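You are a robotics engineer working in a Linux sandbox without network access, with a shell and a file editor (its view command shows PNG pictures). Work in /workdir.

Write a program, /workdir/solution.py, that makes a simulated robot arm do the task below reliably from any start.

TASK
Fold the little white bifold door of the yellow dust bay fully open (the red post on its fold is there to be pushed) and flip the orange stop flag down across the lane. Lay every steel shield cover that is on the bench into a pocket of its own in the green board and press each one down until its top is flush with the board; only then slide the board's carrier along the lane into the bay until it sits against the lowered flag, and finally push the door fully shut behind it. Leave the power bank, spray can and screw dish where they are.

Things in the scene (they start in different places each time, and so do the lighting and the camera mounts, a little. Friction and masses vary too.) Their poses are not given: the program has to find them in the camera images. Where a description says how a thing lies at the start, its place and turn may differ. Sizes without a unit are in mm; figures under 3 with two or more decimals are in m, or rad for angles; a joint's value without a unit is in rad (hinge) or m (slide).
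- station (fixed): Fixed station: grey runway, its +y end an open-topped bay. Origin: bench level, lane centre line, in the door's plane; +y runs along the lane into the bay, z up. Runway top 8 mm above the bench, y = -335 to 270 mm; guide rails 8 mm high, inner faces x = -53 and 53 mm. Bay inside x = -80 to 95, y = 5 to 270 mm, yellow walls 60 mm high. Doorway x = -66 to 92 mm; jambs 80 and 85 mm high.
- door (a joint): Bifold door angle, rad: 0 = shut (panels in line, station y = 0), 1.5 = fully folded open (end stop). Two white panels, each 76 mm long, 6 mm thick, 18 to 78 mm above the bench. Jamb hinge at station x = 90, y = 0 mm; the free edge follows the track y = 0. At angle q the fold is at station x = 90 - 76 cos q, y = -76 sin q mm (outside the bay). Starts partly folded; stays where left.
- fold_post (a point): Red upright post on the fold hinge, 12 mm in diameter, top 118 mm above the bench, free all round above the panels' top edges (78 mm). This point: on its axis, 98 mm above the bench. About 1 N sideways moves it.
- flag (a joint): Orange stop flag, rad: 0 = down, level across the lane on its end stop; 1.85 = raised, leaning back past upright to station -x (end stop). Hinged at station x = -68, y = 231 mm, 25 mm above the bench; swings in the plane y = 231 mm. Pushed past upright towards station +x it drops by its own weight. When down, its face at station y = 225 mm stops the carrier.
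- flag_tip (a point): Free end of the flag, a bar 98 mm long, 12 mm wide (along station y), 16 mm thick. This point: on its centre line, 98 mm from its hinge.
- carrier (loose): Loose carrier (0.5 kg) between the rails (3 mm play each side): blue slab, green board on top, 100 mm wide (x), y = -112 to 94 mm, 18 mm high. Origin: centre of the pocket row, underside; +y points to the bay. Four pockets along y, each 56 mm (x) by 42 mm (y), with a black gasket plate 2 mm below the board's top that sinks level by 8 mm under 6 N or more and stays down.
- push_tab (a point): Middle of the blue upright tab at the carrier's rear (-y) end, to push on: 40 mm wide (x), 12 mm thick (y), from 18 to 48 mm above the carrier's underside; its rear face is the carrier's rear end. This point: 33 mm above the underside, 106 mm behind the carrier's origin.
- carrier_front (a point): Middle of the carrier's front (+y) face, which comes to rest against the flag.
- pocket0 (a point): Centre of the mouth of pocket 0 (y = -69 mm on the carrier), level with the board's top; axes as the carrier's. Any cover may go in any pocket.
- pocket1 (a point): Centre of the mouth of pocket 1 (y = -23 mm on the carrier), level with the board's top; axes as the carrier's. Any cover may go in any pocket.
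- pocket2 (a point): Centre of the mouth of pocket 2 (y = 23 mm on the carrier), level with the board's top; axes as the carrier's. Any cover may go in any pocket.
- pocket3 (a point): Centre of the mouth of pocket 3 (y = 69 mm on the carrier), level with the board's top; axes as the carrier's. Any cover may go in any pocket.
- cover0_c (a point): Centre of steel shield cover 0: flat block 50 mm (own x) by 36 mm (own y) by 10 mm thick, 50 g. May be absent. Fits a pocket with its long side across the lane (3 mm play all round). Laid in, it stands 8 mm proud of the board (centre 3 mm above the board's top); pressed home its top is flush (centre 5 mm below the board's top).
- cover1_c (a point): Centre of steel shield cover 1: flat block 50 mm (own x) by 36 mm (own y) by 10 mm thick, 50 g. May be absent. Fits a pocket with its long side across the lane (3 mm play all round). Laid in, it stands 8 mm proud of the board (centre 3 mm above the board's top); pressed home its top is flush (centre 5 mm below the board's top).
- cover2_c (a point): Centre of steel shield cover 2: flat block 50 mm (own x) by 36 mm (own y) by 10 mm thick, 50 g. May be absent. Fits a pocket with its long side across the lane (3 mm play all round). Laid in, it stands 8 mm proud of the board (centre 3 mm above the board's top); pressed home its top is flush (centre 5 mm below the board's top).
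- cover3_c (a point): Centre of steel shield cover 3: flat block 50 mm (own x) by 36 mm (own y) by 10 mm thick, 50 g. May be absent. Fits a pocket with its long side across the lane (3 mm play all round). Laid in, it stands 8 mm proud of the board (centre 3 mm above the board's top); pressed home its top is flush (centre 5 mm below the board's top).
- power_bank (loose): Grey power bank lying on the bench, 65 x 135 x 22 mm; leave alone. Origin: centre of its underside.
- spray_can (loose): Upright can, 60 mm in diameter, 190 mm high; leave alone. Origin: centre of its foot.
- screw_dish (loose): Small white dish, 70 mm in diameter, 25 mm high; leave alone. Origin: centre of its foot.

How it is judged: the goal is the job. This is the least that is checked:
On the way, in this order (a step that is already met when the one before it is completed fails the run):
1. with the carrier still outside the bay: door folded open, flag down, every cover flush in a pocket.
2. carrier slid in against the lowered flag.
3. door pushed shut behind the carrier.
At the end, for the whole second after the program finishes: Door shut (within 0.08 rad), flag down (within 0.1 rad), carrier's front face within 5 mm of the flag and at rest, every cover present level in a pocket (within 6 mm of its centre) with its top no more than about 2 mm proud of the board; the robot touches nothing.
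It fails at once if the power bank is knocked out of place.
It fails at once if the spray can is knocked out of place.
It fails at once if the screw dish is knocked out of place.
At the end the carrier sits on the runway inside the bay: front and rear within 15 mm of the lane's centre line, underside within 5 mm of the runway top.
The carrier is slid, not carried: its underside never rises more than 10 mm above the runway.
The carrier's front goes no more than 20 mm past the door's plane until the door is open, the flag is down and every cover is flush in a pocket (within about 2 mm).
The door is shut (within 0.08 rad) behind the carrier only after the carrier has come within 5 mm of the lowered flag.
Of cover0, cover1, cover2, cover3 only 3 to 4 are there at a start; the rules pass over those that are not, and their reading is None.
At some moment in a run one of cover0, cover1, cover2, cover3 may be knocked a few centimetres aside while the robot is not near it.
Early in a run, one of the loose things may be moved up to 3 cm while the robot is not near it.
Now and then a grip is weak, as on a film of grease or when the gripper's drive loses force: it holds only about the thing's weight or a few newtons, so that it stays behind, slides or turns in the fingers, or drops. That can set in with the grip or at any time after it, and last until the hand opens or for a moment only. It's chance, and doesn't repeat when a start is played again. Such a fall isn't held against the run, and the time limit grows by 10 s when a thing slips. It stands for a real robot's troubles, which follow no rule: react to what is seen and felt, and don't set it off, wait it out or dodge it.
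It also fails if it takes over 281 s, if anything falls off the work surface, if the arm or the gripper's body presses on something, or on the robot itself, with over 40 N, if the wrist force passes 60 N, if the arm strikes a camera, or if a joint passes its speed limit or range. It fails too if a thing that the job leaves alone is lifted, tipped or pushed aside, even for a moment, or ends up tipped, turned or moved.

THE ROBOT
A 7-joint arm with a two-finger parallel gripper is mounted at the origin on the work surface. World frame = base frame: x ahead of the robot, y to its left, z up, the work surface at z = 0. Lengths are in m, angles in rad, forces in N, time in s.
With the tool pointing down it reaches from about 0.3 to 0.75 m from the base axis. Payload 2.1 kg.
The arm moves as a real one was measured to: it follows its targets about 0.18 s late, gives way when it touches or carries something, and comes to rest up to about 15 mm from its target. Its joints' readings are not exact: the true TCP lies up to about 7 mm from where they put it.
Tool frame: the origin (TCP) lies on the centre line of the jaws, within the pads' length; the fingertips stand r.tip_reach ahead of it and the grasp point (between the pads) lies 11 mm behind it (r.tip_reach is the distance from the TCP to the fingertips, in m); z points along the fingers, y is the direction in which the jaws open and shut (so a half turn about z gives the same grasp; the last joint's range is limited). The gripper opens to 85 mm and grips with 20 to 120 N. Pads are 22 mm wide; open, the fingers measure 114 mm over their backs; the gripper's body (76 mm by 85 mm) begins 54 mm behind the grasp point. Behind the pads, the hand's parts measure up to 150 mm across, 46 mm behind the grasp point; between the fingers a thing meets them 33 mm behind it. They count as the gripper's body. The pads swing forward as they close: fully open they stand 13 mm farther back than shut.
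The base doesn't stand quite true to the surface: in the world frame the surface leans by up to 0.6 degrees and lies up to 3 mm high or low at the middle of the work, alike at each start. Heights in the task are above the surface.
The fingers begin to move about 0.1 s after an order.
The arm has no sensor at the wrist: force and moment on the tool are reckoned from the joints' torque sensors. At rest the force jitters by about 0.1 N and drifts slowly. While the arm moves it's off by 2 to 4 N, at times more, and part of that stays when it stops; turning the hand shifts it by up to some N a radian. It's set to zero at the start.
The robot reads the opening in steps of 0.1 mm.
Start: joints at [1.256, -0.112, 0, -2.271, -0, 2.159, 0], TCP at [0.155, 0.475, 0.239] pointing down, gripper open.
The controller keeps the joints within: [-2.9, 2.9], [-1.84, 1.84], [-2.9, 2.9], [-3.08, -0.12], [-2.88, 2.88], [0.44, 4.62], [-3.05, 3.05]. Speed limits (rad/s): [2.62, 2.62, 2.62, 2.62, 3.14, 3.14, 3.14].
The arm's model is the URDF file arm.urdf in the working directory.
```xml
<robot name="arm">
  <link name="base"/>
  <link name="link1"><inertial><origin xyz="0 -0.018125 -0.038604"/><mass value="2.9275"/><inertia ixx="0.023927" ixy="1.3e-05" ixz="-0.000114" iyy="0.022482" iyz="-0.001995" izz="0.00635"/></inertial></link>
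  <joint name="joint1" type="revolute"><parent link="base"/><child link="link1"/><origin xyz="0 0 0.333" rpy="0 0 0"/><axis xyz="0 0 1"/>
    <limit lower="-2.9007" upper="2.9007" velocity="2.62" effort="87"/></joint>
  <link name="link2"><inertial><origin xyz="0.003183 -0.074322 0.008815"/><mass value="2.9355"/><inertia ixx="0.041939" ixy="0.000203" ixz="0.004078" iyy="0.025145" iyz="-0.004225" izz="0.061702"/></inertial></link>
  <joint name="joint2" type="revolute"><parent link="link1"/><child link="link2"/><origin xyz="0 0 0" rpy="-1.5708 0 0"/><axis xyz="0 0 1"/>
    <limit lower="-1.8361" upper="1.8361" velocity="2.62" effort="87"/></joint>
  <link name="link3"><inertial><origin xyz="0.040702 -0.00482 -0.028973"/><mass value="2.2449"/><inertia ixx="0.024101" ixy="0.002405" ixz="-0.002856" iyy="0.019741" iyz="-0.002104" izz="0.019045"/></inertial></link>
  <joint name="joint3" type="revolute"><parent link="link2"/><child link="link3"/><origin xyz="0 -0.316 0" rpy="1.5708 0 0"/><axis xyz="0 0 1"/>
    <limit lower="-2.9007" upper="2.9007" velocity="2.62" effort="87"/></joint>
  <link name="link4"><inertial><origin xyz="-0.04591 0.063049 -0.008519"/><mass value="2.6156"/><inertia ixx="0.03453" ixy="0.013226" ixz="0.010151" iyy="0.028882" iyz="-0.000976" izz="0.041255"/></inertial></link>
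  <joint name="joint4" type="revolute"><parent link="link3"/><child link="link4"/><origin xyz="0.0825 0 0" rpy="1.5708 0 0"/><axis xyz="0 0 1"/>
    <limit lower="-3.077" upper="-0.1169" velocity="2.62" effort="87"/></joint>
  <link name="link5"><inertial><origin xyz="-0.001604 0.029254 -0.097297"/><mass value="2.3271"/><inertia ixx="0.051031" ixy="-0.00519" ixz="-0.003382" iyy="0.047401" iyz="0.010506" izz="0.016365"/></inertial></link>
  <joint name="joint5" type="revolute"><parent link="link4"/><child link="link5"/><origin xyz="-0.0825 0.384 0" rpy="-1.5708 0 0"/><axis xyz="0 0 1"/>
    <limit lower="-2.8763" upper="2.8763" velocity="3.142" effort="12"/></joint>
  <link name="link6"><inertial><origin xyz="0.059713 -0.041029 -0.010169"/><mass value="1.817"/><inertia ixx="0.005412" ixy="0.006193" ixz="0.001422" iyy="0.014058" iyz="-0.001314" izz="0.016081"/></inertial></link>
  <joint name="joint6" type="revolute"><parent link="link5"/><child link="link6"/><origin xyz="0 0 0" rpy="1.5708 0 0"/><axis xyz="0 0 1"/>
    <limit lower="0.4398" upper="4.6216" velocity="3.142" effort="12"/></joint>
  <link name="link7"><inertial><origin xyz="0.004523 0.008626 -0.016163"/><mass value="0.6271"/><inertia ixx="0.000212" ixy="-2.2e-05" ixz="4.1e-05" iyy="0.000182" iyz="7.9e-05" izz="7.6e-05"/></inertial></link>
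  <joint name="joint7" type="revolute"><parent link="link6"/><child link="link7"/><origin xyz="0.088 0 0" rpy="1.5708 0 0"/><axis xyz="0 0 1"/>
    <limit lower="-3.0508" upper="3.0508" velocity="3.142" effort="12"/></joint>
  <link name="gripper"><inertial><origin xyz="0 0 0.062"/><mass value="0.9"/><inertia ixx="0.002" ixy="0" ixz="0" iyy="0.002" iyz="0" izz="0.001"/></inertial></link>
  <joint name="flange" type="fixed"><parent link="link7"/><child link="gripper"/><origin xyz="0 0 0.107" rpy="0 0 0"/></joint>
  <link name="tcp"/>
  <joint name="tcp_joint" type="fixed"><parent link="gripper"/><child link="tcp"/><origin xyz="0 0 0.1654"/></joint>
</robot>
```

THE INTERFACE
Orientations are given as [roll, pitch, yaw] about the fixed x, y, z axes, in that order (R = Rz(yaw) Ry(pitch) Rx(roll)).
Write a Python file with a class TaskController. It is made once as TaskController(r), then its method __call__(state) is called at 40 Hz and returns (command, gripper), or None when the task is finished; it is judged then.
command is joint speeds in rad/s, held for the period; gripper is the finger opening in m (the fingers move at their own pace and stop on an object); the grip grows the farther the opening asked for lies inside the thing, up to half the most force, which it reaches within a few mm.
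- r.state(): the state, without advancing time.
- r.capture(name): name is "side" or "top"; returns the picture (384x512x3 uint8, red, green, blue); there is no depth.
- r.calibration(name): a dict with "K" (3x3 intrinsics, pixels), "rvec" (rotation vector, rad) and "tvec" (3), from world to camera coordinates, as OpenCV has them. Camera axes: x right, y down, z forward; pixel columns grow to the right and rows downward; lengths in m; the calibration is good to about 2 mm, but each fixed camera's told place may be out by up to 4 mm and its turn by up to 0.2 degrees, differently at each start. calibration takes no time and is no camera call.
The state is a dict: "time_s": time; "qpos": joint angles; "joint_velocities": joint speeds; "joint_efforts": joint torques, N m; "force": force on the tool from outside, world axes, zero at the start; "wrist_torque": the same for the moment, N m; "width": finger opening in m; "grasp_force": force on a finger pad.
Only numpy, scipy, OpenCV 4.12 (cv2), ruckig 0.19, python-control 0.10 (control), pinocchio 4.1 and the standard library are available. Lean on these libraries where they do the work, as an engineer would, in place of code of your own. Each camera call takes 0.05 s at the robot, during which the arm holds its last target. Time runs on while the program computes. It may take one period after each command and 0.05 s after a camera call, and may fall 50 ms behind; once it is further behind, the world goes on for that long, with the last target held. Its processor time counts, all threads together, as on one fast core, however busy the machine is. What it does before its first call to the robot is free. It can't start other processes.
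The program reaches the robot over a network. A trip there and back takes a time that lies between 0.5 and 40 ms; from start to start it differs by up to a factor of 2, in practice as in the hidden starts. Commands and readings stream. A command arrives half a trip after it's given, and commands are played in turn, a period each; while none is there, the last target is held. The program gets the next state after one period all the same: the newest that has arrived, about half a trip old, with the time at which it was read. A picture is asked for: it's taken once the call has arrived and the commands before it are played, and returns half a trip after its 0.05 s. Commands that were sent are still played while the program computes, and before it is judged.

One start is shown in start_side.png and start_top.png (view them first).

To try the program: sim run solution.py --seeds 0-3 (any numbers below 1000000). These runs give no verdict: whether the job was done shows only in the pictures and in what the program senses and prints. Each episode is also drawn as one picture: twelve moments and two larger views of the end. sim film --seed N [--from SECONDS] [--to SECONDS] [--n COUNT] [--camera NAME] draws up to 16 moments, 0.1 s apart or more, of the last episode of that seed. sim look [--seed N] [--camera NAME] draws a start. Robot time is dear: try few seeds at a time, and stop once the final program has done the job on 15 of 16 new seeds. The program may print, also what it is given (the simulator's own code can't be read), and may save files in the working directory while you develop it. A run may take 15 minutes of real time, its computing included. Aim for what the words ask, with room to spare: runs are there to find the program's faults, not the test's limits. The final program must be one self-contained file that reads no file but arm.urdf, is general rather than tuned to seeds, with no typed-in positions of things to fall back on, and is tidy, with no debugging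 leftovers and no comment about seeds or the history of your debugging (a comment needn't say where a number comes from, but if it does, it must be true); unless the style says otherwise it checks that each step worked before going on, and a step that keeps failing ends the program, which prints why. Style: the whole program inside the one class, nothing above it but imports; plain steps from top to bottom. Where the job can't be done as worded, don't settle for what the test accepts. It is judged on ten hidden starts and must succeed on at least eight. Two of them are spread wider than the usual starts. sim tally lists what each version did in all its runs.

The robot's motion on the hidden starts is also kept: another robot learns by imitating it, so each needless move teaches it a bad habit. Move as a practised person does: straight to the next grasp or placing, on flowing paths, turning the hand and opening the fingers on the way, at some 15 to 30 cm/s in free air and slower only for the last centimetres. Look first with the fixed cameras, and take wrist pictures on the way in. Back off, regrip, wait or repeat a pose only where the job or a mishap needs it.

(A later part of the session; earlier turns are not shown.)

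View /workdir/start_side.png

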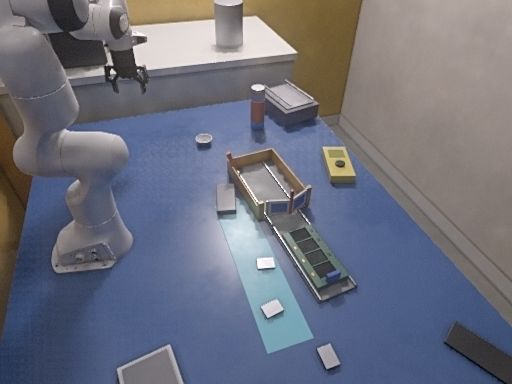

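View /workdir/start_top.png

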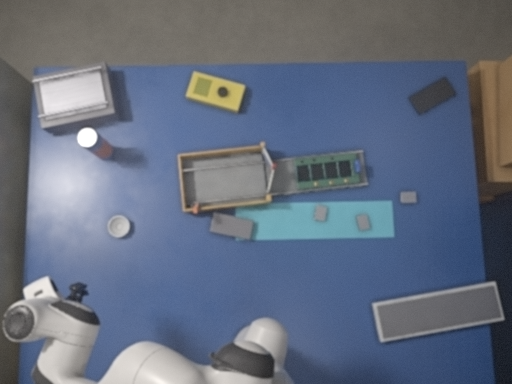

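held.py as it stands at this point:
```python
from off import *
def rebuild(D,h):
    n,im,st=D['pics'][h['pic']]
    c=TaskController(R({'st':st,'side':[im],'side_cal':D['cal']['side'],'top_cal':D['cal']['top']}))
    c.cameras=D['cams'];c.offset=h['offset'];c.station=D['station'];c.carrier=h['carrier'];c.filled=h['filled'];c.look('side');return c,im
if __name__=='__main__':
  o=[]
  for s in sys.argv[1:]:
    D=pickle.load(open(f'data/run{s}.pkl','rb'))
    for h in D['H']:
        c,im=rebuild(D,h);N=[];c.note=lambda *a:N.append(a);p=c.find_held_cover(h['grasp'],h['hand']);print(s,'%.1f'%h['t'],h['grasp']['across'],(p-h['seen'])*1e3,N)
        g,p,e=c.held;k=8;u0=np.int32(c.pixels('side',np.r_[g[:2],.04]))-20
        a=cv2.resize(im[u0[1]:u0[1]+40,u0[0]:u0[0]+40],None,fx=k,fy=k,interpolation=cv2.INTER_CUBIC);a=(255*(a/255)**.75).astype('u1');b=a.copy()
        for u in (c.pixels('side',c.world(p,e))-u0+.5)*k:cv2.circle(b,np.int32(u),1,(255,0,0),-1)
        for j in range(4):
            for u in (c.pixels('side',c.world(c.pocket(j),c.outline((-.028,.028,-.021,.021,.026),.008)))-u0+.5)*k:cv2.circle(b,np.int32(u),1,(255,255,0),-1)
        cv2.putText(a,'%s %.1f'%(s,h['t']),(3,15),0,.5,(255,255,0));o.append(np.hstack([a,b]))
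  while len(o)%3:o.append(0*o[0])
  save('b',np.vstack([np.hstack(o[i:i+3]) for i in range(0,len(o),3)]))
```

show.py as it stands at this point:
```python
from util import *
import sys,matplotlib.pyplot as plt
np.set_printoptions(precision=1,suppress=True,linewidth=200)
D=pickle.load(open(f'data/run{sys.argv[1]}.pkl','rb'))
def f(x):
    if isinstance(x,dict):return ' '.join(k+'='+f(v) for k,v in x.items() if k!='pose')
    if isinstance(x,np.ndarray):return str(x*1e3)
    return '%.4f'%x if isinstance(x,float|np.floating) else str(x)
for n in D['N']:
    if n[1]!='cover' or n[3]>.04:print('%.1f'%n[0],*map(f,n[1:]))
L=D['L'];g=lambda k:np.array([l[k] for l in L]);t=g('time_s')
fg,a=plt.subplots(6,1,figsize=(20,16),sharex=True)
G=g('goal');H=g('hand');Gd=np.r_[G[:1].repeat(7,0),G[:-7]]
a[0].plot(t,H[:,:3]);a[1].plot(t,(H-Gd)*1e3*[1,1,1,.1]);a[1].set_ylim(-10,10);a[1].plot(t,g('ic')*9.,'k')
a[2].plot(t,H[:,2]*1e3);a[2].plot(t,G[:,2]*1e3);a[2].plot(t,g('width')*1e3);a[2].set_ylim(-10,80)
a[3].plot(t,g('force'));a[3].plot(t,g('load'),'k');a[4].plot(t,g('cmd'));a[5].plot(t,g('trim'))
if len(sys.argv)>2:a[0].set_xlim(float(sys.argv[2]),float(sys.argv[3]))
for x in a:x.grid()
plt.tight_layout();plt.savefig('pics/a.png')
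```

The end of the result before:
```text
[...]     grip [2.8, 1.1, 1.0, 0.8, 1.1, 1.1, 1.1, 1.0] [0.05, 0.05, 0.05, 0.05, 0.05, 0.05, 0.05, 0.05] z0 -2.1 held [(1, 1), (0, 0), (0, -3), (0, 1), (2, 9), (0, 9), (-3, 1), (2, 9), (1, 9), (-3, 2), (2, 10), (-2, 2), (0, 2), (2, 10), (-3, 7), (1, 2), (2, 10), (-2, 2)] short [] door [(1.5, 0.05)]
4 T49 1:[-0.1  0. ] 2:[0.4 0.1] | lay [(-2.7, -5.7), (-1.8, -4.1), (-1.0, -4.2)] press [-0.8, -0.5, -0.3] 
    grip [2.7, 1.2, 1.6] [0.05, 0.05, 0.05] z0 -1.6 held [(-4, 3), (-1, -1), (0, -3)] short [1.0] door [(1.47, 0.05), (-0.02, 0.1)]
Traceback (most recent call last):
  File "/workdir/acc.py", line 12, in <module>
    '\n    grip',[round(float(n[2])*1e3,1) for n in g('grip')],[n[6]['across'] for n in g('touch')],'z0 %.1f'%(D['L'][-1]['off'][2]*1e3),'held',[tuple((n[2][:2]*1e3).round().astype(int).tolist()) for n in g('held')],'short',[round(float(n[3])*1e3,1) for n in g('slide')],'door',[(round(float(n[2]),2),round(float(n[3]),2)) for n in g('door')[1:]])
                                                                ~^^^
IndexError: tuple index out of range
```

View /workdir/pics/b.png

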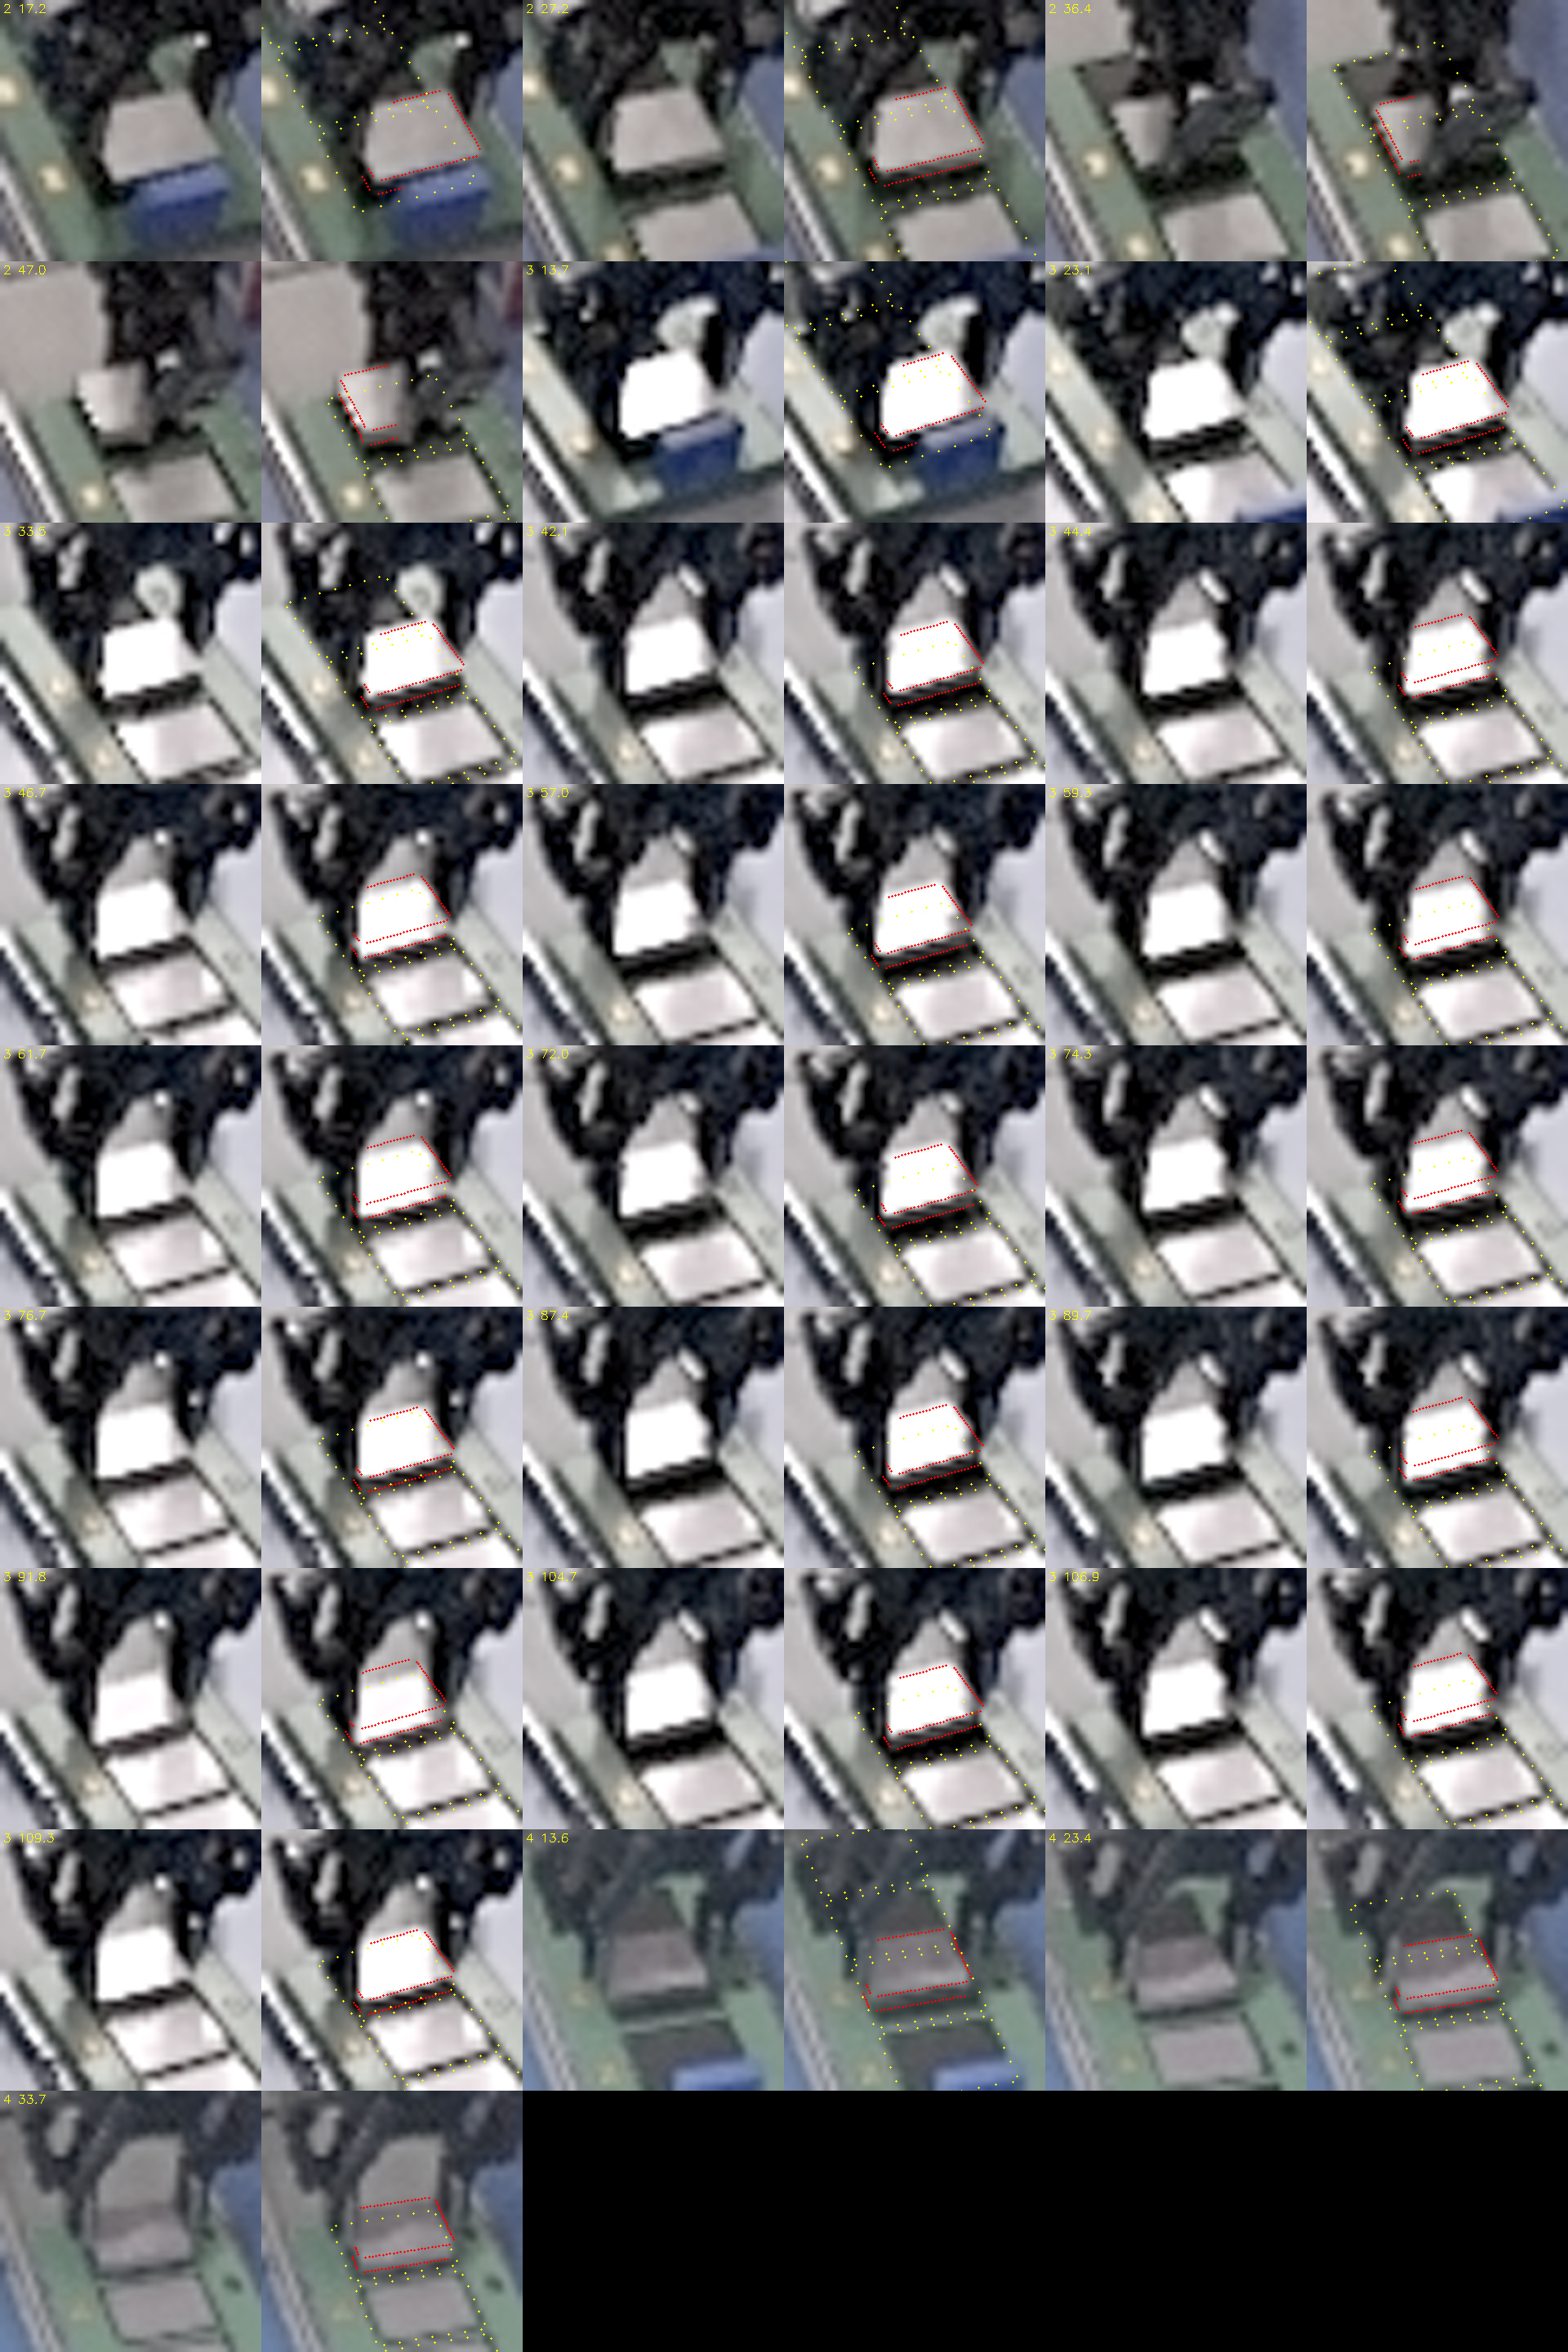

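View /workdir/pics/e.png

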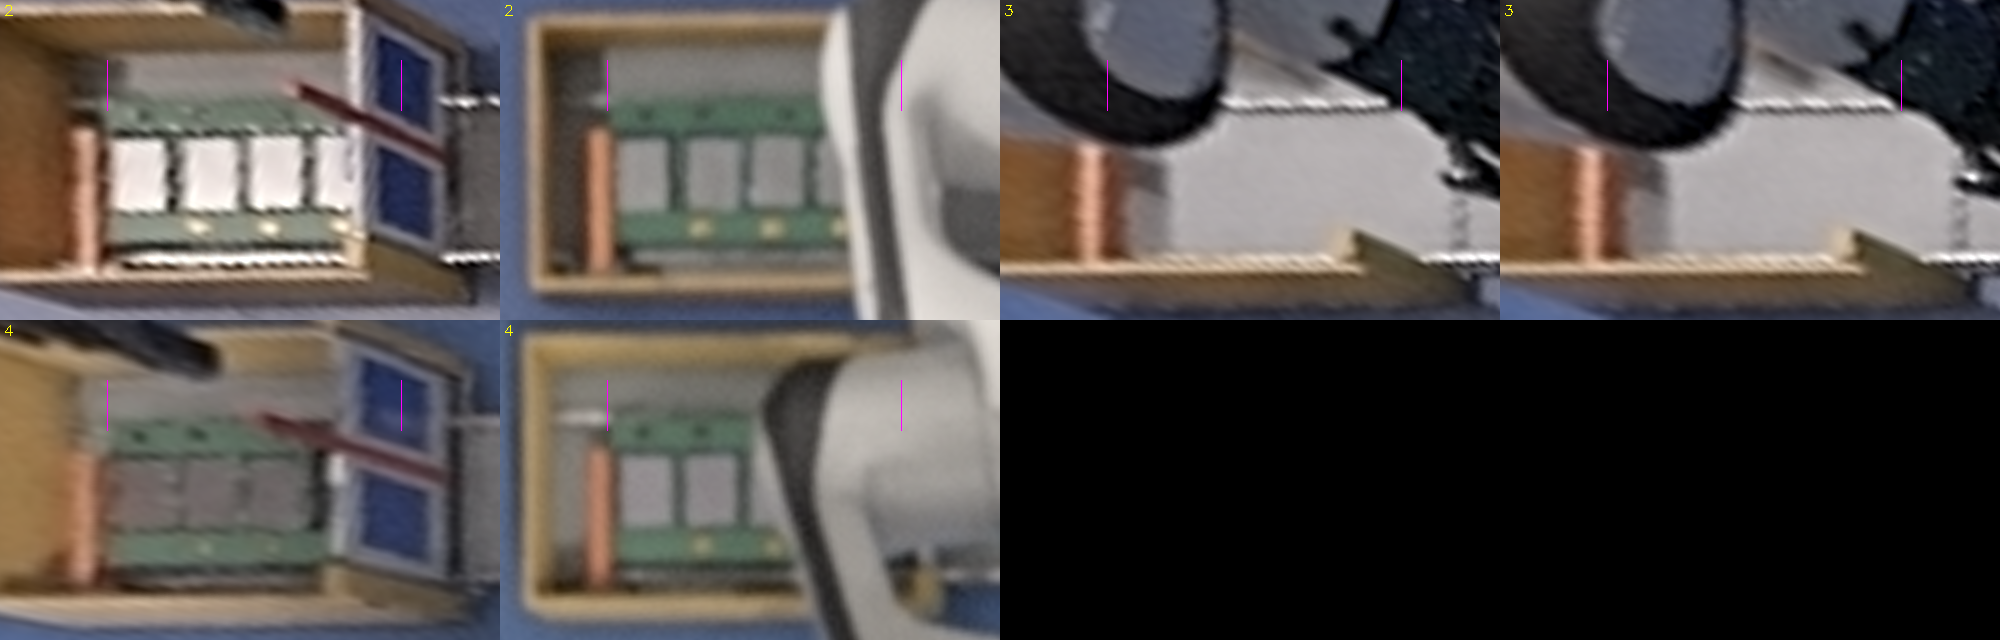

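```bash
cd /workdir; cat > he.py <<'E'
from held import *
for s in sys.argv[1:]:
    D=pickle.load(open(f'data/run{s}.pkl','rb'));L=D['L'];t=np.array([l['time_s'] for l in L]);e=np.zeros(2);Pm=np.eye(2)*16;last=0
    for h in D['H']:
        tg=max(n[0] for n in D['N'] if n[1]=='grip' and n[0]<h['t'])
        if tg==last:continue
        last=tg;l=L[np.searchsorted(t,tg)-8];g=h['grasp'];up=np.array([np.cos(g['pose'][3]),np.sin(g['pose'][3])]);ul=np.array([np.cos(h['hand'][3]),np.sin(h['hand'][3])])
        sh=up@(l['hand'][:2]+l['off'][:2]-g['pose'][:2])+g['shift']
        m=(h['seen'][:2]-(h['hand'][:2]+h['offset'][:2]-ul*sh))*1e3;H=np.eye(2)-np.outer(ul,up);Pm=Pm+np.eye(2)
        S=H@Pm@H.T+np.eye(2)*1.5+np.outer(ul,ul)*2;r=m-H@e;K=Pm@H.T@np.linalg.inv(S);e=e+K@r;Pm=Pm-K@H@Pm
        print(s,'m',m.round(1),'innov',r.round(1),'sig',np.sqrt(np.diag(S)).round(1),'e',e.round(1))
E
python he.py 0 1 2 3 4; python show.py 2 3 16 | head -0
```

View /workdir/pics/a.png

```text
0 m [1.2 2.2] innov [1.2 2.2] sig [3.9 6.8] e [0.9 2.1]
0 m [0.3 0.5] innov [-0.5 -0.3] sig [2.  2.1] e [0.6 2. ]
0 m [1.8 2.4] innov [0.9 0.4] sig [2.  2.4] e [0.7 2.4]
1 m [-2.3  2.6] innov [-2.3  2.6] sig [4.6 5.7] e [-2.   0.5]
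1 m [-2.2  7.6] innov [0.  5.1] sig [2.  2.9] e [-2.3  3.4]
1 m [-2.6 -0.9] innov [-0.4 -3.4] sig [1.9 2.1] e [-2.1  2.5]
1 m [-2.4  7.5] innov [-0.1  2.4] sig [1.9 3.3] e [-2.3  3.7]
1 m [-2.8  5.1] innov [-0.3 -1. ] sig [1.9 2.7] e [-2.4  3.2]
2 m [ 5. -1.] innov [ 5. -1.] sig [4.1 3.6] e [4.4 1.5]
2 m [5.2 3.2] innov [0.8 2.3] sig [2.  1.9] e [5. 2.]
2 m [1.5 7.3] innov [1.6 4.9] sig [1.9 4.2] e [5.4 6.4]
2 m [5.5 7.7] innov [2.4 1.1] sig [2.  1.9] e [5.6 7.4]
3 m [0.6 0.6] innov [0.6 0.6] sig [4.3 1.9] e [0.6 0. ]
3 m [0.2 0. ] innov [-0.4 -0.2] sig [2. 2.] e [ 0.3 -0. ]
3 m [ 0.  -2.3] innov [-0.3 -1.9] sig [1.9 3.7] e [ 0.3 -2.1]
3 m [0.2 0.8] innov [-0.1  0.9] sig [1.8 2.1] e [ 0.4 -1.8]
3 m [0.1 2.5] innov [-0.3  2.6] sig [1.8 2. ] e [ 0.5 -1.1]
3 m [0.5 3.2] innov [0.  3.1] sig [1.8 2. ] e [ 0.9 -0.2]
3 m [0.8 1.7] innov [-0.   1.4] sig [1.8 2. ] e [1.  0.1]
3 m [0.7 2.3] innov [-0.3  1.9] sig [1.8 2. ] e [1.  0.6]
4 m [-3.5  3.1] innov [-3.5  3.1] sig [4.2 2.5] e [-3.6  0.7]
4 m [-5.   0.4] innov [-1.4 -0.3] sig [1.9 1.9] e [-4.4  0.7]
4 m [-4.6  3.1] innov [-0.6 -1.4] sig [1.8 3.2] e [-4.7 -1. ]
Exception ignored on flushing sys.stdout:
BrokenPipeError: [Errno 32] Broken pipe
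```

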